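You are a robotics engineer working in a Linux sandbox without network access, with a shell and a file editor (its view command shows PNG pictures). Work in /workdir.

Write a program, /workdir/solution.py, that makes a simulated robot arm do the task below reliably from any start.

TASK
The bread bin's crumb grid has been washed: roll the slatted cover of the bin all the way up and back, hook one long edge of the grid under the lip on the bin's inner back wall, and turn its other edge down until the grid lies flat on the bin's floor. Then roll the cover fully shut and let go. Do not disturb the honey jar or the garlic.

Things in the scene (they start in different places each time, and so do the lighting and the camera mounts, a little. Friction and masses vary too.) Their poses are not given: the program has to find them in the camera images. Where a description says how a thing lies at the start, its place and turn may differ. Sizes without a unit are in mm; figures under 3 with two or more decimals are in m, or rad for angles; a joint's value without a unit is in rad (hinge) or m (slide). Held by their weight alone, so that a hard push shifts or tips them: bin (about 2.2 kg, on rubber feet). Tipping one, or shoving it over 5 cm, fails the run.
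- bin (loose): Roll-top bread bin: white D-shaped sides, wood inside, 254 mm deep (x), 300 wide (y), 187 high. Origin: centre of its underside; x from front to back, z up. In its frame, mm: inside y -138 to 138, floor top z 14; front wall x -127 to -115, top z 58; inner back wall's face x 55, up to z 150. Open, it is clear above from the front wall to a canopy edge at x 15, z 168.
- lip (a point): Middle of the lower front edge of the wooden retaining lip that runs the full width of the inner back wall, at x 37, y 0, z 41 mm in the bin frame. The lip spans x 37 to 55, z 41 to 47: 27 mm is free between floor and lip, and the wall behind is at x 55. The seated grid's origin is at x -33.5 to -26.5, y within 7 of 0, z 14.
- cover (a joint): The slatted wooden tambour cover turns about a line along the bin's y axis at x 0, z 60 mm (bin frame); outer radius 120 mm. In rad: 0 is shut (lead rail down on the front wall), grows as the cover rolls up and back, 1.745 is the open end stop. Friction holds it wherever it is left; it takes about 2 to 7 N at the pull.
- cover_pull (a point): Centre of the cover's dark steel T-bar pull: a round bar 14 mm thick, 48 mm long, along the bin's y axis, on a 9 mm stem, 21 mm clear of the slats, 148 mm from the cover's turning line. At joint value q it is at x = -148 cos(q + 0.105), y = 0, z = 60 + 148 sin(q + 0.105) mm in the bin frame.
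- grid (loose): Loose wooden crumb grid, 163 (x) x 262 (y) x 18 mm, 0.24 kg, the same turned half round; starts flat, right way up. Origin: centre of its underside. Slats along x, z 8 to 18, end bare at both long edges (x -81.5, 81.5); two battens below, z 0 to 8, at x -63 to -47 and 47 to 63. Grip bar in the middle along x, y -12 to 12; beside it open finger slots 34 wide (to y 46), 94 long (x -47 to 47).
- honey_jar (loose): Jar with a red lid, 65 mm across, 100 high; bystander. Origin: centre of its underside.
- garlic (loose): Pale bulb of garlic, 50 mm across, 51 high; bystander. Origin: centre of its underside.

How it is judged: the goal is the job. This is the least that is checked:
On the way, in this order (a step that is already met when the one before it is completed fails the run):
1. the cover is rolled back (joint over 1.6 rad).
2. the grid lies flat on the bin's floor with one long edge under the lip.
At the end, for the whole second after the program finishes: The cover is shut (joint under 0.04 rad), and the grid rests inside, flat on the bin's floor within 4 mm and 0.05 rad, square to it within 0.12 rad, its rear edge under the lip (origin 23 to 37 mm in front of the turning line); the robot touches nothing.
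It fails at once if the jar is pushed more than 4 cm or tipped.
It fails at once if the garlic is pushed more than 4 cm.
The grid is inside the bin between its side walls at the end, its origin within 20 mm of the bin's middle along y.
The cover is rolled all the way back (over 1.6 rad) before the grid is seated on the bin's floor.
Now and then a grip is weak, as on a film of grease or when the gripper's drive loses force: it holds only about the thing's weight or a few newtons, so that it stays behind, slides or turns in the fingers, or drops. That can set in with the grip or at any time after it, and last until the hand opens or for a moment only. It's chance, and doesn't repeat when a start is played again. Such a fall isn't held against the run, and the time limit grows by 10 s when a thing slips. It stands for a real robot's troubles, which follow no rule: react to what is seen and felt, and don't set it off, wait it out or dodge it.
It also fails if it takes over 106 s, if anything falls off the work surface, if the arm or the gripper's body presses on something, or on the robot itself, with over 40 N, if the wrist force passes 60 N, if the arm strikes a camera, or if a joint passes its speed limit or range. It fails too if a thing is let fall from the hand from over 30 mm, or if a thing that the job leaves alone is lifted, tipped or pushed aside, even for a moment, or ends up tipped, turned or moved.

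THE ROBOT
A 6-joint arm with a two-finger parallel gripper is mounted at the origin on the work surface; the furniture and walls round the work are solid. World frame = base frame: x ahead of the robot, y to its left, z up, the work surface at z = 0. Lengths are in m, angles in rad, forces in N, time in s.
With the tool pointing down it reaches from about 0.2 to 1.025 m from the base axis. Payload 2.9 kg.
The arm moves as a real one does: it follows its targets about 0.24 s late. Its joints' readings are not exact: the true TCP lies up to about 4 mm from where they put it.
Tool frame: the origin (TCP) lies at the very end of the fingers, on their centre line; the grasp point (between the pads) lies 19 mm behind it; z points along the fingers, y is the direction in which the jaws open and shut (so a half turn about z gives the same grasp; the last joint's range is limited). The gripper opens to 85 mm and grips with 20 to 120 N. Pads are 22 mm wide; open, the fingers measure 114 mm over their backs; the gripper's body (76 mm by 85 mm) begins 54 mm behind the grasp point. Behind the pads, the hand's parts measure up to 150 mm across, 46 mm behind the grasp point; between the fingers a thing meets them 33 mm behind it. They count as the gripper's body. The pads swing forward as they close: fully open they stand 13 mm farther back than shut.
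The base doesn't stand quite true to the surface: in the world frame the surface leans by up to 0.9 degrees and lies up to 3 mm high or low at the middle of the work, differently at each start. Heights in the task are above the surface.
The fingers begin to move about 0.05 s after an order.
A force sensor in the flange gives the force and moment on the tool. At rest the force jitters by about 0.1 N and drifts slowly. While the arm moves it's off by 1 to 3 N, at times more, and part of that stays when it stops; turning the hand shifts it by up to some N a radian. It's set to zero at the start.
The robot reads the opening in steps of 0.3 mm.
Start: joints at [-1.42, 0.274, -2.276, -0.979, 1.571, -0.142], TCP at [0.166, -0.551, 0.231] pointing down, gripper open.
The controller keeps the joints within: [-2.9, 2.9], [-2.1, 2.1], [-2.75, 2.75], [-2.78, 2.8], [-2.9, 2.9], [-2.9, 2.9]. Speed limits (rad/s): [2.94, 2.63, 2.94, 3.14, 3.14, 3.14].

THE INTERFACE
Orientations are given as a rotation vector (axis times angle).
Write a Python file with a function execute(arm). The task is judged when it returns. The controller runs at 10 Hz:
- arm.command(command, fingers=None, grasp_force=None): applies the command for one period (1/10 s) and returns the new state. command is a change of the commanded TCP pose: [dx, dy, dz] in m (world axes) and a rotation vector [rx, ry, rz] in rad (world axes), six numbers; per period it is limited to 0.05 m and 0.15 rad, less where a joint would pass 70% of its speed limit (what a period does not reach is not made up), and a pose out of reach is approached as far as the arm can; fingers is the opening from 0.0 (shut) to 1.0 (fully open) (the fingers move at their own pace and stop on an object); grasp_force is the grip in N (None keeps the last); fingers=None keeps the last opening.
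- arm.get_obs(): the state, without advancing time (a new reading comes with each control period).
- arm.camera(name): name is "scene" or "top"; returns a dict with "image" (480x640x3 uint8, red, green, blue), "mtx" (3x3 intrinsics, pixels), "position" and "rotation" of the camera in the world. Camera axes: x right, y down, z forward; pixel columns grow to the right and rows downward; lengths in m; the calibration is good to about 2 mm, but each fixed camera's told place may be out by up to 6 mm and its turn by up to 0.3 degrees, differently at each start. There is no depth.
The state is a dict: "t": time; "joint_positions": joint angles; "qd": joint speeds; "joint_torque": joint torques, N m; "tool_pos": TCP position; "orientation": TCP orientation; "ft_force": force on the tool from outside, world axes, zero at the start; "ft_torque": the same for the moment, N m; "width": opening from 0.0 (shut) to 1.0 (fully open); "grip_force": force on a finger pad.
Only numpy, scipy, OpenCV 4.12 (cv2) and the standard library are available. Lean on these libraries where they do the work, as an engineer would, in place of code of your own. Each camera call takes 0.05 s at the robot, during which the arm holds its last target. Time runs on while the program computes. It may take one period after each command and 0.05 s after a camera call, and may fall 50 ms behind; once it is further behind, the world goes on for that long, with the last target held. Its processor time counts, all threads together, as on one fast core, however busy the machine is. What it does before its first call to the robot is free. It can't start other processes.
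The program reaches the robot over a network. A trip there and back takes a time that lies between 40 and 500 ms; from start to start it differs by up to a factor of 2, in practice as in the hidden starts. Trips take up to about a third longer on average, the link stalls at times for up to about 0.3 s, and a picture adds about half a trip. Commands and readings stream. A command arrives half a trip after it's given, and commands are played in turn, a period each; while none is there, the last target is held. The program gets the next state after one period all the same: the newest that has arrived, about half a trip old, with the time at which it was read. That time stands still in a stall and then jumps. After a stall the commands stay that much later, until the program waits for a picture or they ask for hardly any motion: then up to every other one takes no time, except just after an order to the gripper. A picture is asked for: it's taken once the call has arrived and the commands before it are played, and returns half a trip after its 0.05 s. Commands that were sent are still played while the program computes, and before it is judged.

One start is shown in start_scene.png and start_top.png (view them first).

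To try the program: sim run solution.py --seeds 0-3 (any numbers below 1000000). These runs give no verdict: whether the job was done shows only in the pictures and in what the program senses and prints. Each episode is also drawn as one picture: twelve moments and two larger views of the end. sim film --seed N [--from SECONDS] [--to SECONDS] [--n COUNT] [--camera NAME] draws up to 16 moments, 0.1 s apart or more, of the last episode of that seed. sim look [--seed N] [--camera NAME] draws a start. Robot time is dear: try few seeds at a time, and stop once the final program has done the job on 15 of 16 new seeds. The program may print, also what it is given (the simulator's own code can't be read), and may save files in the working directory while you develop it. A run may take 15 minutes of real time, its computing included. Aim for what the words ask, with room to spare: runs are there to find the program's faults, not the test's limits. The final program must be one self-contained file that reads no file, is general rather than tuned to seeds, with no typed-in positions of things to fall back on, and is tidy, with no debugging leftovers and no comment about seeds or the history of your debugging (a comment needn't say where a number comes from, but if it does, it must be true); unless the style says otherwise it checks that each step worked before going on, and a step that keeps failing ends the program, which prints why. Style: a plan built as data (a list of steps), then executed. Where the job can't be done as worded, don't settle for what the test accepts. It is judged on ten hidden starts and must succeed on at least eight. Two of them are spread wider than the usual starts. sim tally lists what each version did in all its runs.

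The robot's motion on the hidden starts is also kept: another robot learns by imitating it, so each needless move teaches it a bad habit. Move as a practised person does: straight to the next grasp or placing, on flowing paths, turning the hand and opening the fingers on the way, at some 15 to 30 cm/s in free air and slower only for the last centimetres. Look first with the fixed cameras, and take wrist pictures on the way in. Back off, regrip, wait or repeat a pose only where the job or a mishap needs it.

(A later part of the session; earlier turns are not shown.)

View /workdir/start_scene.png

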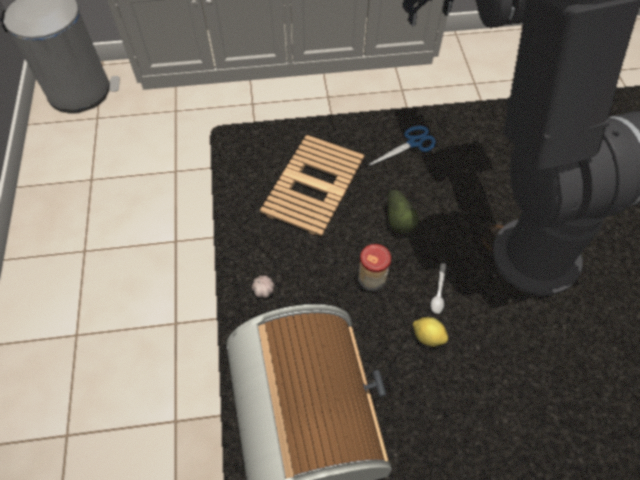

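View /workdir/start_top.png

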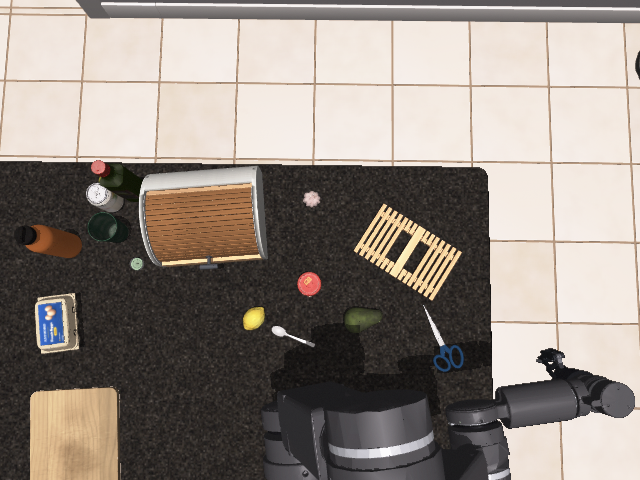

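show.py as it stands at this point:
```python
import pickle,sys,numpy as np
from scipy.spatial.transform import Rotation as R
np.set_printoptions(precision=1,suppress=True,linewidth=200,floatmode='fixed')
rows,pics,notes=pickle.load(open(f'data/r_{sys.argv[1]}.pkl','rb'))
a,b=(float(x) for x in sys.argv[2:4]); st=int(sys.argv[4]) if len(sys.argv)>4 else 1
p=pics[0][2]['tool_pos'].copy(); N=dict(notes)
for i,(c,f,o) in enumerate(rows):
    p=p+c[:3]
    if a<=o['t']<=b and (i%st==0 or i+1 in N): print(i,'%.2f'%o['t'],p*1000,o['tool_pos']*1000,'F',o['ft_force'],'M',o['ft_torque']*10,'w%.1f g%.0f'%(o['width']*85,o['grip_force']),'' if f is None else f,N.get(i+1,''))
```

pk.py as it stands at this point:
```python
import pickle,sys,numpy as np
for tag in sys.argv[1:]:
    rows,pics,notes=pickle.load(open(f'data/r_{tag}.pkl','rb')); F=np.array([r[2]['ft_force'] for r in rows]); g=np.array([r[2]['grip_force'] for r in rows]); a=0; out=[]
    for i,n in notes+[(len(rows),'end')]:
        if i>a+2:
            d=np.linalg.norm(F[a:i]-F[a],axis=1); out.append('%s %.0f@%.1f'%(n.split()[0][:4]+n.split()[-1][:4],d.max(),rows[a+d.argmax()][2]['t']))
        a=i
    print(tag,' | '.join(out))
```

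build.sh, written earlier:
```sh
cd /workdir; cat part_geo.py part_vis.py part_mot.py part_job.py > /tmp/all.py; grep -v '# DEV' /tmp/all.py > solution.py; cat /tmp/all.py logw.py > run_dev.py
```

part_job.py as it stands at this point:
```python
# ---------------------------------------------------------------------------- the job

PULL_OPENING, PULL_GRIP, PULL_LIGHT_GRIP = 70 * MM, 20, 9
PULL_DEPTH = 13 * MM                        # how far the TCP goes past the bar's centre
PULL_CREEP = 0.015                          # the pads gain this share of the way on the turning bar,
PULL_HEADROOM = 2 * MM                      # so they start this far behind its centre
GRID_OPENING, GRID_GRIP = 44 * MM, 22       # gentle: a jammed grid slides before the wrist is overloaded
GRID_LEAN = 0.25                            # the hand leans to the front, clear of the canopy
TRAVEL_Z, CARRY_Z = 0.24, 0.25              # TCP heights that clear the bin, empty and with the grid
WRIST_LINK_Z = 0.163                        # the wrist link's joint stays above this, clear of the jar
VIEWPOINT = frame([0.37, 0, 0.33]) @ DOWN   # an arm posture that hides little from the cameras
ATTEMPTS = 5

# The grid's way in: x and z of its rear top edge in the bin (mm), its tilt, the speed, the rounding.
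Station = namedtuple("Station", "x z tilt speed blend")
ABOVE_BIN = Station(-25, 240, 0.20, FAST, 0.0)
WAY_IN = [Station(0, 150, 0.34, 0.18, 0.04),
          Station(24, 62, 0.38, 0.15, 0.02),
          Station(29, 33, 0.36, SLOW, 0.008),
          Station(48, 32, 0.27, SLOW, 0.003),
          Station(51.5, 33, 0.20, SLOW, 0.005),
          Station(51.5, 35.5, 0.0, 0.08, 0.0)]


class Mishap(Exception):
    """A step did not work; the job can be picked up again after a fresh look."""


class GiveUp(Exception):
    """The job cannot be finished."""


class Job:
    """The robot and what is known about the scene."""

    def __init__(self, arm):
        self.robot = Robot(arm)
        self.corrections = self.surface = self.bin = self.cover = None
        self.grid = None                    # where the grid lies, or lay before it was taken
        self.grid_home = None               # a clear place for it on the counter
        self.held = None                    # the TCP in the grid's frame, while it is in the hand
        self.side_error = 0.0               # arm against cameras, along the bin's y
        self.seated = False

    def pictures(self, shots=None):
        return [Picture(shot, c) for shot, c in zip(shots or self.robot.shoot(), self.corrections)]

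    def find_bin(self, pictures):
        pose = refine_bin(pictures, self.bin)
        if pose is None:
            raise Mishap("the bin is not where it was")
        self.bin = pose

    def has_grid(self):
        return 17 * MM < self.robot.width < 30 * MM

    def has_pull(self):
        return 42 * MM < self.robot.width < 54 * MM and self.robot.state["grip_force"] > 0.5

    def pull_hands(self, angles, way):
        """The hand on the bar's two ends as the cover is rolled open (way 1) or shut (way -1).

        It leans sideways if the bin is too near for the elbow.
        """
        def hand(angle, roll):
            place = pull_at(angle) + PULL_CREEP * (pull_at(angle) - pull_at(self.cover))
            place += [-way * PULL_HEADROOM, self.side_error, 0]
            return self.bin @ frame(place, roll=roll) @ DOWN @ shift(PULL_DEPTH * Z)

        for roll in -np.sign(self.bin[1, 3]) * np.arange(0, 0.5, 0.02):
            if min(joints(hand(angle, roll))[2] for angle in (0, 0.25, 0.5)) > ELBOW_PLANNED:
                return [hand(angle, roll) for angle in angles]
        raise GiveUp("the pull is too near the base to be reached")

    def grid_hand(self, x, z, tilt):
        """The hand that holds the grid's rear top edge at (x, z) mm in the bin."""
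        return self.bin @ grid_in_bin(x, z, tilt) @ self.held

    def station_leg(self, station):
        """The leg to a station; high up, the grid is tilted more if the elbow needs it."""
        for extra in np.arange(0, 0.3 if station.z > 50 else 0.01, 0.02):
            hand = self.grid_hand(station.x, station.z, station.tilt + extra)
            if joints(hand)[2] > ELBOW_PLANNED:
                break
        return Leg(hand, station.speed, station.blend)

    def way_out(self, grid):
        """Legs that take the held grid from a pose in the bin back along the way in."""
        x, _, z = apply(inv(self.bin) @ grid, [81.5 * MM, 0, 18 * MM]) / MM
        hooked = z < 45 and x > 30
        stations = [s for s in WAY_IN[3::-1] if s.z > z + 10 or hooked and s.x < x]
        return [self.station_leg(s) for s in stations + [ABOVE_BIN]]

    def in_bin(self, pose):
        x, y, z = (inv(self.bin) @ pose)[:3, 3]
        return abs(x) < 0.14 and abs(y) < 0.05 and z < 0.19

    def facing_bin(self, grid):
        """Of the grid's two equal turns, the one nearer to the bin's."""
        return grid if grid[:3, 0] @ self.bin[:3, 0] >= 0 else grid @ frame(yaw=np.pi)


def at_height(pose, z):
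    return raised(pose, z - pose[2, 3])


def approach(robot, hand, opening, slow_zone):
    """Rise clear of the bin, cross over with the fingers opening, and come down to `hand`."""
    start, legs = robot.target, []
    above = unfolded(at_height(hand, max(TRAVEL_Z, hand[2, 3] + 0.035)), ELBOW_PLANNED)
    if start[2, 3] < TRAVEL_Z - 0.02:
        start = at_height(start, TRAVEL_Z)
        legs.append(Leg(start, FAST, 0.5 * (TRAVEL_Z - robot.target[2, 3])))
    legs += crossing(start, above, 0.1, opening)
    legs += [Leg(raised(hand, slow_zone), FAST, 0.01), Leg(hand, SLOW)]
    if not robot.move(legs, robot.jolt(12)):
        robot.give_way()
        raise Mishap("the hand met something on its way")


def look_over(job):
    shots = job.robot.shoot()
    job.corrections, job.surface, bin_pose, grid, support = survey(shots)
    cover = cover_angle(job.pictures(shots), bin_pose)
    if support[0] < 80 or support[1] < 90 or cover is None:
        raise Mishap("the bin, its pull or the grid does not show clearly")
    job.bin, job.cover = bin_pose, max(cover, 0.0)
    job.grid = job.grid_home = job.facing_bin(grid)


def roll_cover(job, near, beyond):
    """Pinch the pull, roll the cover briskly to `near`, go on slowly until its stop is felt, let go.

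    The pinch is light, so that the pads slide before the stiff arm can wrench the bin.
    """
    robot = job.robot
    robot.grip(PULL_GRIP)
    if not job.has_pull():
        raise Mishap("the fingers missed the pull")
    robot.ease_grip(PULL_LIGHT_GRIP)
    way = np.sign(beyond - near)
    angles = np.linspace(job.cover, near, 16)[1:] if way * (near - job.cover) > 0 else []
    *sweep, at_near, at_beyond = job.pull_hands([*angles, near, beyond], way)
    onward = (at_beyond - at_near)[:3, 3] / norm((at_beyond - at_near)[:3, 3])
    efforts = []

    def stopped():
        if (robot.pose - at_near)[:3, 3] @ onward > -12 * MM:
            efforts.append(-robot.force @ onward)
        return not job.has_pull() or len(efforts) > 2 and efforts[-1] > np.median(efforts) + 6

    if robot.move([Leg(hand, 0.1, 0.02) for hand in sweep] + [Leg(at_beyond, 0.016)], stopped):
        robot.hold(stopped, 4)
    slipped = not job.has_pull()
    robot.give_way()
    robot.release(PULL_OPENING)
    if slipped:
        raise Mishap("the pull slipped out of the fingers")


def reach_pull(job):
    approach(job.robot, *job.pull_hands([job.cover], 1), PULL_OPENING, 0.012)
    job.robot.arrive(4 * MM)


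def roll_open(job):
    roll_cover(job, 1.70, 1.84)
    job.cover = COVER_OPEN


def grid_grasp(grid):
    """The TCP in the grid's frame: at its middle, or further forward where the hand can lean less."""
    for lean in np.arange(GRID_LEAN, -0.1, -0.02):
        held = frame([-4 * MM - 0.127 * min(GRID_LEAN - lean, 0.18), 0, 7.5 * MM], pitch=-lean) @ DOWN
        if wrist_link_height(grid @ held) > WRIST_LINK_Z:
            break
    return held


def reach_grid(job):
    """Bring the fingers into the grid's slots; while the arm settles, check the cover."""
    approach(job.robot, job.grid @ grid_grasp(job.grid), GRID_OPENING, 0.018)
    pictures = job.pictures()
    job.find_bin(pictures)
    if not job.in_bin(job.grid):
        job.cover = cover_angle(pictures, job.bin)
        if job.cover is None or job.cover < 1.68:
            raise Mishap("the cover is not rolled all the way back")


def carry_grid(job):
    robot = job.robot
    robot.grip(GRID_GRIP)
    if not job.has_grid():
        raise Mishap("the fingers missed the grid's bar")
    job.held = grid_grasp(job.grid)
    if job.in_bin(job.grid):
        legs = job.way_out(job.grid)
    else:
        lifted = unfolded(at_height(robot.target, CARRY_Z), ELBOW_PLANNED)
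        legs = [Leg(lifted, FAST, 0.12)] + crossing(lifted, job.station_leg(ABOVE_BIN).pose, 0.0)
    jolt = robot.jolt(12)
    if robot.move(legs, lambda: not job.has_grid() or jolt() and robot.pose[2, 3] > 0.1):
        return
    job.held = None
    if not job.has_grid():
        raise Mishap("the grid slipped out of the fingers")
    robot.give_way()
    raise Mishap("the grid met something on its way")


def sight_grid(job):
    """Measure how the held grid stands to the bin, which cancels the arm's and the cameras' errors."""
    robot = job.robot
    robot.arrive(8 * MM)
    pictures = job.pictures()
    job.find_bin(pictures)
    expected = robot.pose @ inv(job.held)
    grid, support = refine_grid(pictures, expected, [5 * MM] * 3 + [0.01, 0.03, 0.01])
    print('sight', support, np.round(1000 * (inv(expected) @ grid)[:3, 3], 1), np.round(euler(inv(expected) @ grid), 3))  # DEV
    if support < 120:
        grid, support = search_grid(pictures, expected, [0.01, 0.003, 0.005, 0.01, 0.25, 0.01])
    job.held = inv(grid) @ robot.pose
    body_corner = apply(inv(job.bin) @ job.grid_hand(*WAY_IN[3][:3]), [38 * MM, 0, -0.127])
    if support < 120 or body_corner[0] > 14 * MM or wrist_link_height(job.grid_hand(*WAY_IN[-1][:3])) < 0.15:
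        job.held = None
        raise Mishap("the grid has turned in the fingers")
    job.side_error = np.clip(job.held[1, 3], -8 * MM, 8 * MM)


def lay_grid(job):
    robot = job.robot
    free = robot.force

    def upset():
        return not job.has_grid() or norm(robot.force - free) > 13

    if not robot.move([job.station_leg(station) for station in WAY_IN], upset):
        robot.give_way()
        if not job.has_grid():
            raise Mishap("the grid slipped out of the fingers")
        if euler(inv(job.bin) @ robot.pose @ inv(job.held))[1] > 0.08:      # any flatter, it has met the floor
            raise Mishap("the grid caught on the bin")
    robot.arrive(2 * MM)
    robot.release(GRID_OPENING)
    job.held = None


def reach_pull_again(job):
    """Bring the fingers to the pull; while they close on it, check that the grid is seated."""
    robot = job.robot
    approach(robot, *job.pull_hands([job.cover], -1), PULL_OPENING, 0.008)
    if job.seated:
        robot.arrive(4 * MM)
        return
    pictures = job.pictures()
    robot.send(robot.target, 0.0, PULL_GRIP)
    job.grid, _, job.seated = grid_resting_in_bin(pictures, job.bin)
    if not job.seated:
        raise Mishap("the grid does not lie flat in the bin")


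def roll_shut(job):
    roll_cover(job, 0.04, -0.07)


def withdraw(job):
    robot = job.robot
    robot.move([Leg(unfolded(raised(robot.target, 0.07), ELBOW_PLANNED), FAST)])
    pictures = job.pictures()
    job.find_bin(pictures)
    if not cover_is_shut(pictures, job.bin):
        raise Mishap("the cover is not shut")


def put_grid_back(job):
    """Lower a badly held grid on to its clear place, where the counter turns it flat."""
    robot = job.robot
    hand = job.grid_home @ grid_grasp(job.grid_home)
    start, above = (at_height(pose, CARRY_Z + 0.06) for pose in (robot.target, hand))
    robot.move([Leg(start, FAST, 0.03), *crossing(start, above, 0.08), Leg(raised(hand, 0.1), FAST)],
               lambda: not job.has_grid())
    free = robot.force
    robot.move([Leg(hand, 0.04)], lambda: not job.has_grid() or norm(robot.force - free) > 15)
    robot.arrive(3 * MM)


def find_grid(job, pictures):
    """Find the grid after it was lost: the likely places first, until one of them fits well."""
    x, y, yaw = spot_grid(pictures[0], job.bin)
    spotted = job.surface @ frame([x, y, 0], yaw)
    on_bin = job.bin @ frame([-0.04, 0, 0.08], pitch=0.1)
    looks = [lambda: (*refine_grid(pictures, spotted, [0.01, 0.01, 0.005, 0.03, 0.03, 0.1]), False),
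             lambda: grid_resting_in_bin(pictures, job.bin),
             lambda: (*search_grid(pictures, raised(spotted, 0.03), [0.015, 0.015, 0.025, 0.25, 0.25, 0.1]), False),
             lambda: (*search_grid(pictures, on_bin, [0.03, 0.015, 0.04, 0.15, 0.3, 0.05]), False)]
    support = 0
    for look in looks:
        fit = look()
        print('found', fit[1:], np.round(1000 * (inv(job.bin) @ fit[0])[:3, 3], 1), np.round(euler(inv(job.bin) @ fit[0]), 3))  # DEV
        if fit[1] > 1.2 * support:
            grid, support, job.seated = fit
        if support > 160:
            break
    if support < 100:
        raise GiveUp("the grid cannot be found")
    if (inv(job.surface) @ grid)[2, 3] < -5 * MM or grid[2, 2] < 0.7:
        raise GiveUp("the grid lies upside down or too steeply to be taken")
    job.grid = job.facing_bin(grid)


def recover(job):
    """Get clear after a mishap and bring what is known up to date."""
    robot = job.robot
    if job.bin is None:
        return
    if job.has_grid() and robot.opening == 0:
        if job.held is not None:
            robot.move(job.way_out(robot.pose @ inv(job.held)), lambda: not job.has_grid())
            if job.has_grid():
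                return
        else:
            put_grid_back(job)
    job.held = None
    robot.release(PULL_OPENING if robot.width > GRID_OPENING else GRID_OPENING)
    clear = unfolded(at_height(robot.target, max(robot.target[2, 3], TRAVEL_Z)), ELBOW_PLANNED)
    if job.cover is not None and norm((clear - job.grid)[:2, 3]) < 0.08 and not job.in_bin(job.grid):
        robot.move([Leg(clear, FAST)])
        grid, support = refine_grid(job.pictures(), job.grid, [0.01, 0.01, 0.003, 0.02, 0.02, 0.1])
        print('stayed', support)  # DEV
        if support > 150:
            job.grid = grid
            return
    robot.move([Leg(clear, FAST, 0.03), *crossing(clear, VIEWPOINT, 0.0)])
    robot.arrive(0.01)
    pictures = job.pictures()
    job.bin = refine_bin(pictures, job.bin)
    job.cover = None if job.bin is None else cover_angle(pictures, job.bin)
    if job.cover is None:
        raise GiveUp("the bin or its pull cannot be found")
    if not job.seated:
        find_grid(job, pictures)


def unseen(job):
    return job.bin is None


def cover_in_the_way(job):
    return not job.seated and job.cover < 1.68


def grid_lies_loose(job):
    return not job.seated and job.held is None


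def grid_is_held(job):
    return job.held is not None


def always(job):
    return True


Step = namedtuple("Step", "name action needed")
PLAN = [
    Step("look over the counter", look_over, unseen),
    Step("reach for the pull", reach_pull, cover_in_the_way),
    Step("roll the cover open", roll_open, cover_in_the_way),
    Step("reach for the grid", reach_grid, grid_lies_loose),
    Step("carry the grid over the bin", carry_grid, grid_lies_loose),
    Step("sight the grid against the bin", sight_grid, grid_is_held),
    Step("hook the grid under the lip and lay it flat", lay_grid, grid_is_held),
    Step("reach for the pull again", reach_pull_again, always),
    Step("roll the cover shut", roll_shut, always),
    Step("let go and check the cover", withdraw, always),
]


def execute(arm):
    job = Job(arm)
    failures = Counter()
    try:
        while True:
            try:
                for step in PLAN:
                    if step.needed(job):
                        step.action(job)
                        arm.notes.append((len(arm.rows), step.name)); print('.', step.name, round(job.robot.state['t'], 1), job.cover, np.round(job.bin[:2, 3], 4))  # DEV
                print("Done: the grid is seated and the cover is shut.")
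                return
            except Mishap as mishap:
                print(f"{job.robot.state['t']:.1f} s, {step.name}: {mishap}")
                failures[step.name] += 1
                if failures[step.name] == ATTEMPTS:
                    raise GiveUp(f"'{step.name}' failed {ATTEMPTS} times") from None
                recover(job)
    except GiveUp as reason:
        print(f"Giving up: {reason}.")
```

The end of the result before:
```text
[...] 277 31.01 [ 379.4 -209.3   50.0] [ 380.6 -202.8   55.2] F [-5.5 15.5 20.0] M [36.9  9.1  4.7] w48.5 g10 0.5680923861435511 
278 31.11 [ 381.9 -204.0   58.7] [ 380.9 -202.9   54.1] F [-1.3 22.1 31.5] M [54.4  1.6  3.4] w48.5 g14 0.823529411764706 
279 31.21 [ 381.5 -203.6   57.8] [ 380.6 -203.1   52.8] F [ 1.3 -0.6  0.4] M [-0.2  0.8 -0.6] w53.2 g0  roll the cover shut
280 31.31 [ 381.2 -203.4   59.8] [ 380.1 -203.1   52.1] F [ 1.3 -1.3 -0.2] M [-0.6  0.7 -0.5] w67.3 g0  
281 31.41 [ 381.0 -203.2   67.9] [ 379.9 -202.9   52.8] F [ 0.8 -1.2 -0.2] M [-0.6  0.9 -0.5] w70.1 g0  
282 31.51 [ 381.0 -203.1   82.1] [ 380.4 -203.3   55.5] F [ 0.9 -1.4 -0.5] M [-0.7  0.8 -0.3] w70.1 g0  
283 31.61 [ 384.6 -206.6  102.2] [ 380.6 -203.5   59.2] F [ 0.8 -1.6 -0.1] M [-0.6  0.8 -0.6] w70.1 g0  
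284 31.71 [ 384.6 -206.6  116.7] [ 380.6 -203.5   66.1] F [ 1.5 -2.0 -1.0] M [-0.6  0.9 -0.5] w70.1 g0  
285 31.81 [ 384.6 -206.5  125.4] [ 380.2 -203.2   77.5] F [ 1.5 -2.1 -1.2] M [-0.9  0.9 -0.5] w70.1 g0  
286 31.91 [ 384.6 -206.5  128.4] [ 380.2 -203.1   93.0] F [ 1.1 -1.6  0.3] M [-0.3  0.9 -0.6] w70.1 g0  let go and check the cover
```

```bash
cd /workdir; python3 show.py 2751405 12.9 14; cat util.py | head -20; cat > t12.py <<'E'
exec(open('/tmp/all.py').read())
import pickle,util
class J(Job):
    def __init__(s): s.side_error=0
for seed in range(24):
    d=util.load(seed)
    shots=[d['top'],d['scene']] if isinstance(d,dict) else d
    cor,S,B,G,sup=survey(shots); out=[]
    for dx in (0,-.02,-.04):
        j=J(); j.bin=shift([dx,0,0])@B; j.cover=0
        try: out.append(round(euler(inv(j.bin)@j.pull_hands([0],1)[0]@DOWN)[2],2))
        except GiveUp: out.append(None)
    print(seed,B[:2,3].round(3),round(euler(B)[0],2),out,'grid',G[:2,3].round(3),round(euler(G)[0],2))
E
python3 t12.py
```

```text
117 13.12 [552.8 241.6   6.2] [552.9 241.6   6.4] F [ 0.7 -3.0 -0.1] M [ 0.9  1.2 -0.4] w43.9 g0 0.0 
118 13.22 [552.8 241.6   6.2] [552.9 241.6   6.2] F [ 0.7 -3.0 -0.2] M [ 0.9  1.2 -0.2] w43.9 g0  
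119 13.32 [552.8 241.6   6.2] [553.7 241.9   7.1] F [-0.7  0.3 19.5] M [ 1.5 -2.8  0.6] w31.1 g10  
120 13.42 [552.8 241.6   6.2] [554.1 241.9   7.6] F [-5.2 -0.1 25.8] M [-0.9  2.6 -0.5] w23.4 g25  
121 13.52 [550.8 240.8  12.6] [554.1 241.9   7.6] F [-5.0 -0.1 25.6] M [-1.0  2.8 -0.6] w23.4 g25  
122 13.62 [551.4 241.0  20.1] [554.1 241.9   7.6] F [-4.8 -0.3 25.5] M [-1.0  2.9 -0.6] w23.4 g25  
123 13.72 [551.7 241.1  33.7] [554.1 241.9   7.6] F [-5.0 -0.1 25.5] M [-1.0  2.8 -0.6] w23.4 g25  
124 13.82 [551.6 241.1  53.7] [554.2 241.9   8.1] F [ 0.6 -2.6 -2.0] M [2.1 1.4 0.0] w23.4 g22  
125 13.92 [551.4 241.0  79.2] [552.7 241.4  11.4] F [ 1.0 -2.3 -3.9] M [ 1.7  2.4 -0.3] w23.4 g22  
import pickle,cv2,numpy as np
def load(s): return pickle.load(open(f'/workdir/data/s{s}.pkl','rb'))
def crop(im,c,h=90,k=5):
    M=np.array([[k,0,k*(h-c[0])+(k-1)/2],[0,k,k*(h-c[1])+(k-1)/2]],float)
    return cv2.warpAffine(np.ascontiguousarray(im[:,:,::-1]),M,(2*h*k,2*h*k),flags=cv2.INTER_CUBIC)
0 [0.46 0.29] -0.2 [np.float64(0.0), np.float64(-0.08), np.float64(-0.14)] grid [ 0.588 -0.179] -0.38
1 [ 0.534 -0.306] 0.18 [np.float64(0.0), np.float64(0.0), np.float64(0.0)] grid [0.577 0.347] 0.69
2 [0.5   0.246] -0.16 [np.float64(-0.02), np.float64(-0.12), np.float64(-0.2)] grid [ 0.553 -0.211] -1.27
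3 [ 0.566 -0.306] 0.03 [np.float64(-0.0), np.float64(-0.0), np.float64(-0.0)] grid [0.584 0.202] 0.15
4 [0.525 0.216] -0.17 [np.float64(0.0), np.float64(-0.08), np.float64(-0.18)] grid [ 0.538 -0.323] 0.78
5 [ 0.547 -0.321] -0.09 [np.float64(0.0), np.float64(0.0), np.float64(0.0)] grid [0.557 0.253] 0.8
6 [0.538 0.221] -0.05 [np.float64(-0.0), np.float64(-0.08), np.float64(-0.2)] grid [ 0.549 -0.221] -1.28
7 [ 0.548 -0.226] -0.11 [np.float64(-0.0), np.float64(0.14), np.float64(0.28)] grid [0.551 0.274] -1.27
8 [0.489 0.266] 0.11 [np.float64(-0.18), np.float64(-0.3), np.float64(-0.38)] grid [ 0.468 -0.288] -0.24
9 [ 0.525 -0.328] 0.11 [np.float64(0.0), np.float64(0.0), np.float64(0.0)] grid [0.46 0.21] 1.1
10 [0.53  0.269] -0.14 [np.float64(-0.0), np.float64(-0.0), np.float64(-0.0)] grid [ 0.518 -0.232] -0.65
11 [0.489 0.233] -0.19 [np.float64(-0.1), np.float64(-0.18), np.float64(-0.26)] grid [ 0.518 -0.18 ] 0.05
12 [ 0.528 -0.22 ] -0.13 [np.float64(0.22), np.float64(0.34), np.float64(0.44)] grid [0.605 0.207] 0.31
13 [ 0.545 -0.33 ] -0.1 [np.float64(-0.0), np.float64(-0.0), np.float64(-0.0)] grid [0.57  0.326] -0.1
14 [ 0.497 -0.205] 0.15 [np.float64(0.2), np.float64(0.28), np.float64(0.34)] grid [0.475 0.324] 1.43
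15 [0.443 0.26 ] -0.18 [np.float64(-0.2), np.float64(-0.26), np.float64(-0.32)] grid [ 0.526 -0.175] 0.54
16 [ 0.505 -0.238] -0.06 [np.float64(0.2), np.float64(0.3), np.float64(0.38)] grid [0.567 0.145] -1.52
17 [0.585 0.227] -0.05 [np.float64(-0.0), np.float64(-0.0), np.float64(-0.0)] grid [ 0.623 -0.29 ] 0.06
18 [ 0.524 -0.281] -0.17 [np.float64(-0.0), np.float64(0.08), np.float64(0.22)] grid [0.556 0.239] -0.73
19 [ 0.523 -0.323] -0.17 [np.float64(-0.0), np.float64(-0.0), np.float64(-0.0)] grid [0.552 0.186] 0.94
20 [ 0.57  -0.233] 0.01 [np.float64(0.0), np.float64(0.0), np.float64(0.0)] grid [0.452 0.215] -1.01
21 [0.573 0.254] -0.16 [np.float64(0.0), np.float64(0.0), np.float64(0.0)] grid [ 0.552 -0.205] -1.1
22 [ 0.537 -0.288] 0.06 [np.float64(0.0), np.float64(0.0), np.float64(0.0)] grid [0.553 0.254] -0.19
23 [0.509 0.234] -0.16 [np.float64(-0.0), np.float64(-0.12), np.float64(-0.22)] grid [ 0.483 -0.31 ] -0.47
```

```bash
cd /workdir; sed -i 's/, 0, 7.5 \* MM\], pitch=-lean/, 0, 8.5 * MM], pitch=-lean/' part_job.py; sh build.sh; sed 's/np.arange(0, 0.5, 0.02):/np.arange(0.38, 0.5, 0.02):/' run_dev.py > run_exp.py; sim run run_exp.py --seeds 12,15 | grep -v '^    \. '; python3 pk.py 2888911 2981466
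```

```text
seed 12: stopped at 31.26 s: the force at the wrist passed 60 N (31.26 s, 0.62 s of it while the program computed)
  peaks (forces smoothed over 0.04 s; joint_speed as a share of its limit): {'wrist_N': 61.94, 'joint_speed': 0.44}
  printed:
    12.1 s, carry the grid over the bin: the grid slipped out of the fingers
    stayed 226
    sight 202 [-0.9  3.6 -0.4] [ 0.001  0.006 -0.001]
    ways [109, 71, 73, 70, 76, 68, 54, 50, 36]
    TAG 2888911
seed 15: stopped at 28.48 s: the force at the wrist passed 60 N (28.48 s, 0.46 s of it while the program computed)
  peaks (forces smoothed over 0.04 s; joint_speed as a share of its limit): {'wrist_N': 62.17, 'joint_speed': 0.44}
  printed:
    sight 198 [ 0.7 -1.6 -0.6] [ 0.002 -0.005 -0.013]
    ways [80, 47, 32, 32, 51, 43, 31, 26, 27]
    TAG 2981466
seed 12 drawn, picture: /workdir/pics/film_60_12.png
seed 15 drawn, picture: /workdir/pics/film_60_15.png
2 run
2888911 reacpull 2@2.4 | rollopen 18@7.2 | reacgrid 3@9.1 | reacgrid 2@11.7 | carrbin 4@16.5 | sighbin 1@19.1 | hookflat 3@23.9 | reacagai 2@24.8 | endend 42@27.9
2981466 reacpull 4@3.8 | rollopen 21@8.4 | reacgrid 3@11.7 | carrbin 5@13.7 | sighbin 1@16.4 | hookflat 2@17.7 | reacagai 2@23.5 | endend 38@28.4
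```

```bash
cd /workdir; python3 show.py 2888911 26 32; python3 show.py 2981466 23.5 29
```

```text
236 26.01 [ 565.7 -222.8  203.6] [ 554.2 -224.4  239.5] F [ 1.5 -1.5  0.1] M [-1.4  1.1 -0.4] w70.1 g0  
237 26.11 [ 565.7 -222.8  196.5] [ 562.6 -225.8  234.8] F [ 2.6 -1.8 -0.6] M [-1.6  0.6 -0.5] w70.1 g0  
238 26.21 [ 566.2 -223.1  192.4] [ 565.9 -225.5  225.2] F [ 2.2 -1.6  0.3] M [-1.6  0.8 -0.6] w70.1 g0  
239 26.31 [ 566.5 -223.3  190.2] [ 564.7 -223.4  211.2] F [ 0.6 -0.2 -0.8] M [-2.1  1.2 -0.2] w70.1 g0  
240 26.83 [ 567.3 -223.9  191.7] [ 566.7 -223.8  191.6] F [ 1.1 -1.0 -0.2] M [-2.0  0.9 -0.3] w70.1 g0 0.0 reach for the pull again
241 27.30 [ 567.3 -223.9  191.7] [ 568.4 -222.4  192.4] F [-16.7  18.8  39.7] M [66.8 24.9 18.9] w48.5 g16  
242 27.40 [ 567.3 -223.9  191.7] [ 568.4 -222.4  192.4] F [-16.9  18.8  39.8] M [66.6 24.9 18.7] w48.5 g16  
243 27.50 [ 565.2 -224.7  198.5] [ 568.4 -222.4  192.4] F [-16.9  19.0  39.8] M [66.7 24.9 18.9] w48.5 g16 0.5729247830279652 
244 27.60 [ 556.6 -224.2  199.9] [ 568.4 -222.4  192.4] F [-16.8  18.8  39.7] M [66.7 24.9 18.8] w48.5 g16 0.5731012536162005 
245 27.70 [ 546.9 -223.0  201.3] [ 568.3 -222.4  192.4] F [-16.0  18.2  40.3] M [66.2 23.0 17.8] w48.5 g16 0.5732777242044358 
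246 27.80 [ 537.1 -221.8  202.1] [ 566.5 -222.0  193.2] F [12.1 10.5 13.0] M [ 28.5 -18.6  -8.7] w48.8 g8 0.5734541947926711 
247 27.90 [ 527.3 -220.6  202.2] [ 560.6 -221.0  194.8] F [9.8 6.7 9.3] M [ 20.2 -15.0  -7.4] w48.8 g6 0.5734098854192082 
248 28.00 [ 517.5 -219.4  201.7] [ 552.1 -220.2  196.5] F [9.9 9.1 9.4] M [ 23.4 -14.1  -6.7] w48.8 g7 0.573204500243335 
249 28.10 [ 507.8 -218.2  200.5] [ 542.8 -219.1  197.8] F [9.0 9.6 9.9] M [ 24.6 -13.6  -6.1] w48.8 g7 0.5730652558804478 
250 28.20 [ 498.2 -217.0  198.7] [ 533.3 -218.0  198.4] F [ 8.7 10.4 11.3] M [ 27.1 -13.0  -5.4] w48.8 g8 0.572943289708482 
251 28.30 [ 488.7 -215.9  196.2] [ 523.8 -216.8  198.3] F [ 8.2 10.7 13.6] M [ 30.0 -12.1  -4.6] w48.8 g8 0.5728609914198561 
252 28.40 [ 479.4 -214.8  193.1] [ 514.2 -215.6  197.6] F [ 7.6 12.1 15.6] M [ 33.5 -11.1  -3.5] w48.8 g9 0.5728254894110253 
253 28.50 [ 470.3 -213.7  189.5] [ 504.7 -214.4  196.2] F [ 5.6 13.2 18.0] M [37.6 -9.8 -2.1] w48.8 g10 0.5728477939922186 
254 28.60 [ 461.4 -212.7  185.2] [ 495.3 -213.3  194.3] F [ 5.0 15.3 19.9] M [42.3 -7.7 -0.5] w48.8 g11 0.5729385715829143 
255 28.70 [ 452.9 -211.7  180.3] [ 486.1 -212.1  191.6] F [ 2.0 16.7 23.6] M [47.7 -5.0  1.9] w48.8 g13 0.5731046313966942 
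256 28.80 [ 443.4 -209.6  169.8] [ 477.0 -210.9  188.3] F [-0.9 17.9 30.9] M [55.8 -1.3  5.3] w48.8 g14 0.5732811019849295 
257 28.90 [ 435.6 -208.7  163.9] [ 468.0 -209.7  184.3] F [-3.8 21.0 30.6] M [60.1  2.3  7.7] w48.8 g16 0.5734575725731649 
258 29.00 [ 428.1 -207.8  157.6] [ 459.1 -208.5  179.3] F [-7.0 22.7 32.8] M [65.9  7.6 11.3] w48.8 g17 0.5736340431614001 
259 29.10 [ 421.0 -206.9  150.8] [ 450.4 -207.4  174.5] F [-5.1 23.5 26.3] M [59.9  6.0  9.7] w48.8 g16 0.5738105137496354 
260 29.20 [ 414.4 -206.2  143.5] [ 442.1 -206.3  168.8] F [-5.7 22.6 23.3] M [58.5  7.1 10.3] w48.8 g16 0.5739869843378708 
261 29.30 [ 408.3 -205.5  135.8] [ 434.1 -205.2  162.0] F [-8.6 25.3 24.6] M [61.3 12.6 13.4] w48.8 g16 0.5741634549261061 
262 29.40 [ 402.7 -204.8  127.7] [ 426.3 -204.5  154.7] F [-9.2 20.0 21.1] M [49.9 13.1 12.2] w48.8 g13 0.5743399255143413 
263 29.50 [ 397.7 -204.2  119.2] [ 419.4 -203.9  147.3] F [-10.7  19.6  19.4] M [48.4 15.3 13.2] w48.8 g13 0.5745163961025767 
264 29.60 [ 393.2 -203.7  110.5] [ 412.9 -203.4  139.7] F [-5.5 16.2 12.4] M [35.9  9.5  8.4] w48.8 g10 0.574692866690812 
265 29.70 [ 389.3 -203.3  101.4] [ 407.0 -202.8  131.7] F [-7.6 16.8 12.0] M [36.7 12.3 10.0] w48.8 g10 0.5747539248376253 
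266 29.80 [ 386.0 -202.9   92.2] [ 401.6 -202.1  123.3] F [-8.2 15.9 11.2] M [35.4 13.6 10.5] w48.8 g10 0.5748243014834428 
267 29.90 [ 383.3 -202.7   82.7] [ 396.8 -201.9  114.7] F [-6.2 12.7  8.2] M [28.0 10.4  8.1] w48.8 g8 0.5748694484508258 
268 30.00 [ 381.2 -202.5   73.1] [ 392.7 -201.6  105.7] F [-4.9 12.4  6.0] M [25.8  9.8  7.3] w48.8 g7 0.5747843854042582 
269 30.10 [ 380.2 -202.4   67.0] [ 389.0 -201.2   96.5] F [-6.8 12.7  6.1] M [25.2 12.2  8.5] w48.8 g7 0.5746675966214653 
270 30.20 [ 380.0 -202.4   65.1] [ 386.0 -200.9   87.2] F [-5.7 12.5  5.7] M [22.6 10.3  7.5] w48.8 g7 0.5745309168290611 
271 30.30 [ 379.8 -202.3   63.6] [ 383.6 -200.5   78.1] F [-2.7  8.7  3.0] M [16.7  6.8  4.8] w48.8 g5 0.5743569457798365 
272 30.40 [ 379.6 -202.3   62.0] [ 381.9 -200.2   71.1] F [-1.7  6.1  2.6] M [12.2  4.3  2.9] w48.8 g4 0.5740782466174094 
273 30.50 [ 379.4 -202.3   60.4] [ 381.2 -200.2   67.2] F [-2.1  7.4  2.6] M [13.4  5.0  3.5] w48.8 g4 0.5737148855785282 
274 30.60 [ 379.3 -202.3   58.9] [ 380.9 -200.3   65.1] F [-2.6  7.8  2.1] M [15.1  5.2  3.9] w48.8 g5 0.5733763300819477 
275 30.70 [ 379.2 -202.3   57.3] [ 380.8 -200.3   63.5] F [-3.3  9.1  2.7] M [15.9  7.6  5.1] w48.8 g5 0.5730691533699677 
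276 30.80 [ 379.0 -202.3   55.7] [ 380.6 -200.3   61.9] F [-3.4  9.6  2.1] M [15.9  7.4  5.1] w48.8 g5 0.5727735691653499 
277 30.90 [ 378.9 -202.3   54.2] [ 380.4 -200.3   60.3] F [-4.4  8.9  2.4] M [15.9  8.7  6.0] w48.8 g5 0.5724830208554909 
278 31.00 [ 378.8 -202.3   52.6] [ 380.3 -200.3   58.7] F [-4.3  9.8  5.9] M [20.0  7.8  5.8] w48.8 g6 0.5721854434855765 
279 31.10 [ 378.7 -202.3   51.0] [ 380.6 -200.5   57.6] F [-5.6 15.3 27.2] M [47.3  7.3  8.0] w48.8 g12 0.5719559238876535 
280 31.20 [ 382.5 -200.0   61.1] [ 380.8 -200.7   56.5] F [-5.9 21.4 46.9] M [74.5  4.8  9.2] w48.8 g19 0.823529411764706 
219 23.57 [481.4 243.8 195.6] [477.3 249.6 232.5] F [-2.5 -0.3  0.7] M [ 2.2 -1.3  0.7] w70.1 g0  
220 23.68 [481.7 244.5 191.7] [479.3 247.5 222.0] F [-3.2 -0.8  1.2] M [ 2.3 -1.3  0.7] w70.1 g0  
221 23.77 [481.9 244.9 189.6] [478.5 245.0 209.1] F [-3.9 -0.6 -0.8] M [ 2.5 -0.8  0.5] w70.1 g0  
222 24.32 [482.4 246.0 190.9] [482.2 244.7 191.0] F [-3.4 -0.3 -0.1] M [ 2.4 -1.1  0.6] w70.1 g0 0.0 reach for the pull again
223 24.62 [482.4 246.0 190.9] [482.7 244.4 191.1] F [-11.3  -0.6  14.3] M [-11.2  14.7  -4.5] w46.7 g19  
224 24.72 [482.4 246.0 190.9] [482.7 244.4 191.1] F [-11.2  -0.6  14.2] M [-10.8  15.0  -4.6] w46.7 g18  
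225 24.82 [478.2 249.5 196.4] [482.8 244.4 191.1] F [-11.2  -0.5  14.4] M [-10.9  14.9  -4.6] w46.7 g18 0.5517772420443586 
226 24.92 [469.9 251.3 198.0] [482.8 244.4 191.1] F [-11.3  -0.6  14.3] M [-10.8  14.9  -4.6] w46.7 g18 0.551953712632594 
227 25.02 [460.3 253.2 199.6] [482.8 244.4 191.1] F [-11.2  -0.5  14.4] M [-10.8  14.9  -4.6] w46.7 g18 0.5521301832208293 
228 25.12 [450.6 255.0 200.6] [481.5 244.6 191.6] F [ 4.1 -1.7  3.8] M [ -5.6 -11.6   5.6] w46.7 g20 0.5523066538090645 
229 25.22 [440.9 256.9 200.9] [476.0 245.6 193.2] F [ 3.8  2.2 -3.7] M [  5.8 -11.8   2.3] w47.0 g15 0.5524831243972999 
230 25.32 [432.4 259.3 201.4] [467.5 247.3 194.9] F [ 2.6 -0.5 -4.8] M [  1.8 -12.2  -0.3] w47.0 g15 0.5526595949855352 
231 25.42 [422.7 261.2 200.4] [458.4 249.2 196.3] F [ 2.9 -1.1 -4.8] M [  1.4 -12.6  -0.3] w47.0 g14 0.5528360655737705 
232 25.52 [413.2 263.1 198.7] [449.2 251.1 197.2] F [ 2.6 -3.2 -5.7] M [ -0.7 -12.4  -0.1] w47.0 g14 0.5530125361620057 
233 25.62 [403.8 265.0 196.5] [439.7 253.0 197.3] F [ 2.5 -2.6 -1.8] M [ -2.6 -12.2   0.5] w47.0 g14 0.5531890067502411 
234 25.72 [394.5 266.8 193.6] [430.0 254.9 196.7] F [ 2.7 -1.6  3.2] M [ -3.0 -10.7   1.1] w47.0 g14 0.5533654773384764 
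235 25.82 [385.5 268.7 190.1] [420.5 256.8 195.6] F [ 1.6 -3.1  2.8] M [-5.6 -9.2  0.5] w47.0 g14 0.5535419479267117 
236 25.92 [376.6 270.4 185.8] [411.2 258.7 193.8] F [-0.1 -3.7  7.2] M [-10.0  -6.2   0.2] w47.0 g14 0.5537184185149471 
237 26.02 [366.8 271.3 176.2] [402.0 260.6 191.3] F [-0.8 -4.6  9.8] M [-14.1  -4.6   0.2] w47.2 g14 0.5538948891031823 
238 26.12 [358.6 273.0 171.1] [392.9 262.4 188.2] F [-2.2 -6.7 12.1] M [-17.5  -1.8  -0.6] w47.2 g14 0.5540713596914176 
239 26.22 [350.7 274.6 165.3] [384.0 264.2 184.2] F [-7.5 -8.4 17.4] M [-24.3   7.1  -3.3] w47.2 g14 0.554247830279653 
240 26.32 [343.2 276.1 159.1] [375.3 266.0 180.2] F [-1.9 -8.5  6.3] M [-16.4  -2.7  -0.7] w47.2 g13 0.5544243008678883 
241 26.42 [336.2 277.5 152.4] [366.8 267.7 175.6] F [-3.3 -7.9  7.1] M [-15.7  -0.7  -1.5] w47.2 g13 0.5546007714561235 
242 26.52 [329.5 278.9 145.2] [358.7 269.4 169.8] F [-9.4 -8.8 15.7] M [-24.3  11.5  -6.1] w47.2 g14 0.5547772420443589 
243 26.62 [323.4 280.1 137.6] [350.7 271.0 163.4] F [-10.4  -9.3  13.3] M [-22.7  11.5  -5.3] w47.2 g13 0.5549537126325942 
244 26.72 [317.8 281.3 129.6] [343.3 272.5 156.7] F [-9.9 -8.6 11.4] M [-21.1  11.1  -5.6] w47.2 g13 0.5551301832208295 
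245 26.82 [312.7 282.4 121.2] [336.4 273.9 149.6] F [-9.6 -8.3 10.8] M [-20.1  11.1  -5.9] w47.2 g13 0.5553066538090647 
246 26.92 [308.1 283.4 112.5] [330.0 275.2 142.2] F [-8.1 -8.6  7.8] M [-17.8   7.2  -4.0] w47.2 g12 0.5554831243973001 
247 27.02 [304.1 284.2 103.5] [324.2 276.5 134.3] F [-8.1 -7.6  7.0] M [-17.1   7.7  -4.7] w47.2 g12 0.5556595949855354 
248 27.12 [300.7 285.0  94.3] [318.8 277.6 126.1] F [-9.4 -8.4  7.4] M [-16.6   8.3  -5.0] w47.2 g12 0.5558360655737707 
249 27.22 [298.0 285.7  84.9] [314.1 278.7 117.5] F [-6.9 -8.3  6.0] M [-15.4   5.1  -3.1] w47.2 g12 0.556012536162006 
250 27.32 [295.8 286.2  75.3] [309.8 279.6 108.7] F [-8.1 -8.2  5.4] M [-14.7   5.5  -3.8] w47.2 g12 0.5561890067502413 
251 27.42 [294.7 286.5  69.2] [306.2 280.4  99.6] F [-5.5 -7.6  3.6] M [-14.1   2.8  -2.5] w47.2 g11 0.5563654773384766 
252 27.52 [294.5 286.5  67.3] [303.1 281.2  90.3] F [-5.5 -7.3  3.2] M [-13.3   2.9  -2.9] w47.2 g11 0.5565379654606033 
253 27.62 [294.3 286.6  65.8] [300.7 281.6  81.3] F [-2.7 -5.1  1.6] M [-8.2 -3.0 -0.8] w47.2 g11 0.5566983798081817 
254 27.72 [294.1 286.6  64.2] [298.9 282.1  74.2] F [ 0.8 -5.9  1.0] M [-8.7 -9.1  2.3] w47.2 g11 0.5568315974241227 
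255 27.82 [293.9 286.7  62.7] [297.9 282.5  70.0] F [ 3.1 -9.3  1.0] M [-14.1 -12.0   4.5] w47.2 g11 0.556950816275661 
256 27.92 [293.7 286.7  61.1] [297.5 282.7  67.8] F [  2.1 -10.6   1.2] M [-16.0 -10.1   4.0] w47.5 g11 0.557068967466012 
257 28.02 [293.6 286.8  59.5] [297.3 282.8  66.1] F [  1.0 -10.7   1.7] M [-16.6  -8.4   3.4] w47.5 g11 0.5571883785688259 
258 28.12 [293.4 286.8  57.9] [297.1 282.8  64.5] F [ -0.3 -10.5   1.5] M [-16.4  -6.2   2.5] w47.5 g11 0.5573065724694111 
259 28.22 [293.3 286.9  56.4] [296.9 282.9  62.9] F [ -0.5 -10.5   1.5] M [-16.6  -6.1   2.0] w47.5 g11 0.5574194514150562 
260 28.32 [293.2 286.9  54.8] [297.0 283.1  61.6] F [ -8.1 -16.1  29.2] M [-48.2  11.1  -1.1] w47.5 g14 0.5575265243564015 
261 28.42 [298.7 284.6  65.5] [297.0 283.2  60.4] F [ -8.9 -23.7  44.3] M [-73.3  14.7  -0.4] w47.5 g19 0.823529411764706
```

```bash
cd /workdir; cat > t13.py <<'E'
import pickle,glob,numpy as np,os
np.set_printoptions(precision=0,suppress=True,linewidth=200)
for f in sorted(glob.glob('data/r_*'),key=os.path.getmtime):
    rows,pics,notes=pickle.load(open(f,'rb'))
    out=[]
    for i,(c,fi,o) in enumerate(rows):
        if fi is not None and fi>.8 and rows[i-1][1] is not None and .5<rows[i-1][1]<.6 and i>10:
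            n=0
            while np.linalg.norm(rows[i-1-n][0][:3])<.0026: n+=1
            out.append((n,np.array([np.linalg.norm(r[2]['ft_force']) for r in rows[i-4:i+2]])))
    print(f[7:14],*out)
E
python3 t13.py
```

```text
3223771
3392015
3363095 (8, array([10., 10., 10., 20., 22., 23.])) (12, array([13., 12., 12., 23., 35., 38.]))
3103745 (5, array([ 5.,  6.,  6., 13., 25., 28.])) (11, array([14., 12., 10., 33., 34., 31.]))
3042865 (6, array([ 5.,  6.,  9., 20., 22., 23.])) (13, array([ 8.,  8.,  8., 28., 31., 29.]))
2884540 (7, array([ 7.,  9., 10., 10., 19., 23.])) (10, array([ 9., 10., 10., 22., 37., 47.]))
3214757 (8, array([11., 11., 11., 20., 28.,  7.]))
3046811 (4, array([10., 10., 10.,  9., 13., 11.])) (10, array([13., 12., 11., 24., 33., 18.]))
3132800 (9, array([13., 13., 13., 25., 28.,  4.])) (10, array([14., 11.,  8., 27., 29.,  4.]))
3256237 (6, array([ 5.,  5.,  5., 19., 21.,  3.])) (11, array([13., 12., 11., 23., 28., 30.]))
2911602 (9, array([14., 14., 14., 20., 27., 11.])) (11, array([10.,  9., 11., 26., 29., 10.]))
3344288 (5, array([10., 10., 11., 15., 20.,  5.])) (10, array([ 8.,  8.,  8., 27., 26.,  4.]))
2991378 (7, array([10., 10., 10., 15., 19., 24.]))
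3144193 (10, array([ 7.,  7.,  7., 21., 21., 22.])) (12, array([ 8.,  7., 16., 25., 26., 26.]))
2751405 (10, array([ 6.,  6.,  6., 19., 18., 18.])) (11, array([ 5.,  7.,  6., 22., 23., 23.]))
2888911 (6, array([12., 11.,  7., 10., 16.,  2.])) (10, array([10., 10., 12., 32., 52.]))
2981466 (4, array([12., 11., 11., 17., 23.,  4.])) (9, array([11., 11., 11., 34., 51.]))
```

```bash
cd /workdir; python3 - <<'E'
s=open('part_job.py').read()
a=s.index("def roll_cover"); b=s.index("def reach_pull(")
s=s[:a]+'''def roll_cover(job, near, beyond, speed):
    """Pinch the pull, roll the cover briskly to `near`, go on at `speed` until its stop is felt, let go.

    The pinch is light and the hand yields sideways, so that the stiff arm does not wrench the bin.
    """
    robot = job.robot
    free = robot.force
    robot.grip(PULL_GRIP)
    if not job.has_pull():
        raise Mishap("the fingers missed the pull")
    robot.ease_grip(PULL_LIGHT_GRIP)
    way = np.sign(beyond - near)
    angles = np.linspace(job.cover, near, 16)[1:] if way * (near - job.cover) > 0 else []
    *sweep, at_near, at_beyond = job.pull_hands([*angles, near, beyond], way)
    path = trajectory(robot.target, [Leg(hand, 0.1, 0.02) for hand in sweep] + [Leg(at_beyond, speed)])
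    onward, sideways = (at_beyond - at_near)[:3, 3] / norm((at_beyond - at_near)[:3, 3]), job.bin[:3, 1]
    aside, efforts = 0.0, []
    for pose, _ in path + 4 * path[-1:]:
        aside += SIDE_GAIN * (robot.force - free) @ sideways
        robot.send(shift(aside * sideways) @ pose)
        if (robot.pose - at_near)[:3, 3] @ onward > -12 * MM:
            efforts.append(-robot.force @ onward)
        if not job.has_pull() or len(efforts) > 2 and efforts[-1] > np.median(efforts) + 6:
            break
    print('aside', round(aside / MM, 1))  # DEV
    slipped = not job.has_pull()
    robot.give_way()
    robot.release(PULL_OPENING)
    if slipped:
        raise Mishap("the pull slipped out of the fingers")


'''+s[b:]
s=s.replace("roll_cover(job, 1.70, 1.84)","roll_cover(job, 1.70, 1.84, 0.016)").replace("roll_cover(job, 0.04, -0.07)","roll_cover(job, 0.015, -0.08, 0.009)")
s=s.replace("GRID_OPENING, GRID_GRIP =","SIDE_GAIN = 0.012 * MM                      # how far the hand yields per period and newton\nGRID_OPENING, GRID_GRIP =")
open('part_job.py','w').write(s)
E
sh build.sh; sed 's/np.arange(0, 0.5, 0.02):/np.arange(0.38, 0.5, 0.02):/' run_dev.py > run_exp.py; sim run run_exp.py --seeds 12,15 | grep -v '^    \. '; python3 pk.py 2888911 2981466; python3 show.py 2888911 26 34 2
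```

```text
seed 12: ran (29.33 s, 0.42 s of it while the program computed)
  peaks (forces smoothed over 0.04 s; joint_speed as a share of its limit): {'wrist_N': 48.46, 'joint_speed': 0.41}
  printed:
    aside 0.7
    sight 209 [-0.8  3.1 -3.3] [0.003 0.013 0.004]
    ways [110, 76, 68, 71, 78, 62, 55, 46, 39]
    aside 4.5
    shut 0.14928252 0.00036004527510609337
    Done: the grid is seated and the cover is shut.
    TAG 2888911
seed 15: ran (30.77 s, 0.31 s of it while the program computed)
  peaks (forces smoothed over 0.04 s; joint_speed as a share of its limit): {'wrist_N': 30.44, 'joint_speed': 0.44}
  printed:
    aside 0.5
    sight 199 [ 0.6 -1.5 -0.7] [ 0.002 -0.006 -0.014]
    ways [83, 49, 32, 40, 53, 41, 32, 26, 25]
    aside -1.1
    shut 0.18759066 0.008176793194308942
    Done: the grid is seated and the cover is shut.
    TAG 2981466
seed 12 drawn, picture: /workdir/pics/film_62_12.png
seed 15 drawn, picture: /workdir/pics/film_62_15.png
2 run
2888911 reacpull 3@2.4 | rollopen 14@7.1 | reacgrid 3@10.3 | carrbin 4@12.3 | sighbin 1@14.6 | hookflat 3@19.3 | reacagai 2@21.3 | rollshut 48@26.9 | letcove 1@27.5
2981466 reacpull 4@3.8 | rollopen 23@8.3 | reacgrid 3@11.7 | carrbin 5@13.7 | sighbin 1@16.2 | hookflat 2@21.0 | reacagai 2@23.1 | rollshut 25@25.3 | letcove 1@28.7
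240 26.17 [ 379.7 -196.7   56.8] [ 380.9 -196.6   61.3] F [0.1 5.9 2.6] M [12.2  2.2  3.3] w47.8 g7 0.5607472680325094 
242 26.37 [ 379.7 -196.4   55.0] [ 380.8 -196.5   59.5] F [-1.4  4.5  2.3] M [10.3  3.8  4.1] w47.8 g7 0.5605309914566214 
244 26.57 [ 379.7 -196.2   53.3] [ 380.7 -196.5   57.7] F [-2.1  3.1  2.3] M [7.9 5.0 4.5] w47.8 g7 0.5602975890392843 
246 26.77 [ 382.1 -199.3   60.5] [ 380.8 -196.6   56.3] F [-2.6  9.9 22.3] M [33.7  3.8  4.5] w47.8 g10 0.823529411764706 
247 26.87 [ 381.7 -198.5   59.4] [ 380.8 -196.7   55.5] F [ 1.2 -1.3 -0.1] M [-2.0  0.8 -0.3] w52.4 g0  roll the cover shut
248 26.97 [ 381.9 -198.4   61.7] [ 380.3 -196.8   55.1] F [ 1.3 -1.1 -0.2] M [-2.0  0.8 -0.3] w66.8 g0  
250 27.17 [ 383.5 -200.0   84.9] [ 380.0 -196.7   57.1] F [ 1.3 -0.6 -0.4] M [-2.3  1.1 -0.4] w70.1 g0  
252 27.37 [ 383.4 -199.9  118.1] [ 379.5 -196.2   67.6] F [ 1.4 -0.9 -1.4] M [-2.3  1.2 -0.3] w70.1 g0  
254 27.57 [ 383.4 -199.8  129.7] [ 381.0 -197.7   95.3] F [ 0.8 -0.9 -1.0] M [-1.9  1.1 -0.3] w70.1 g0  let go and check the cover
```

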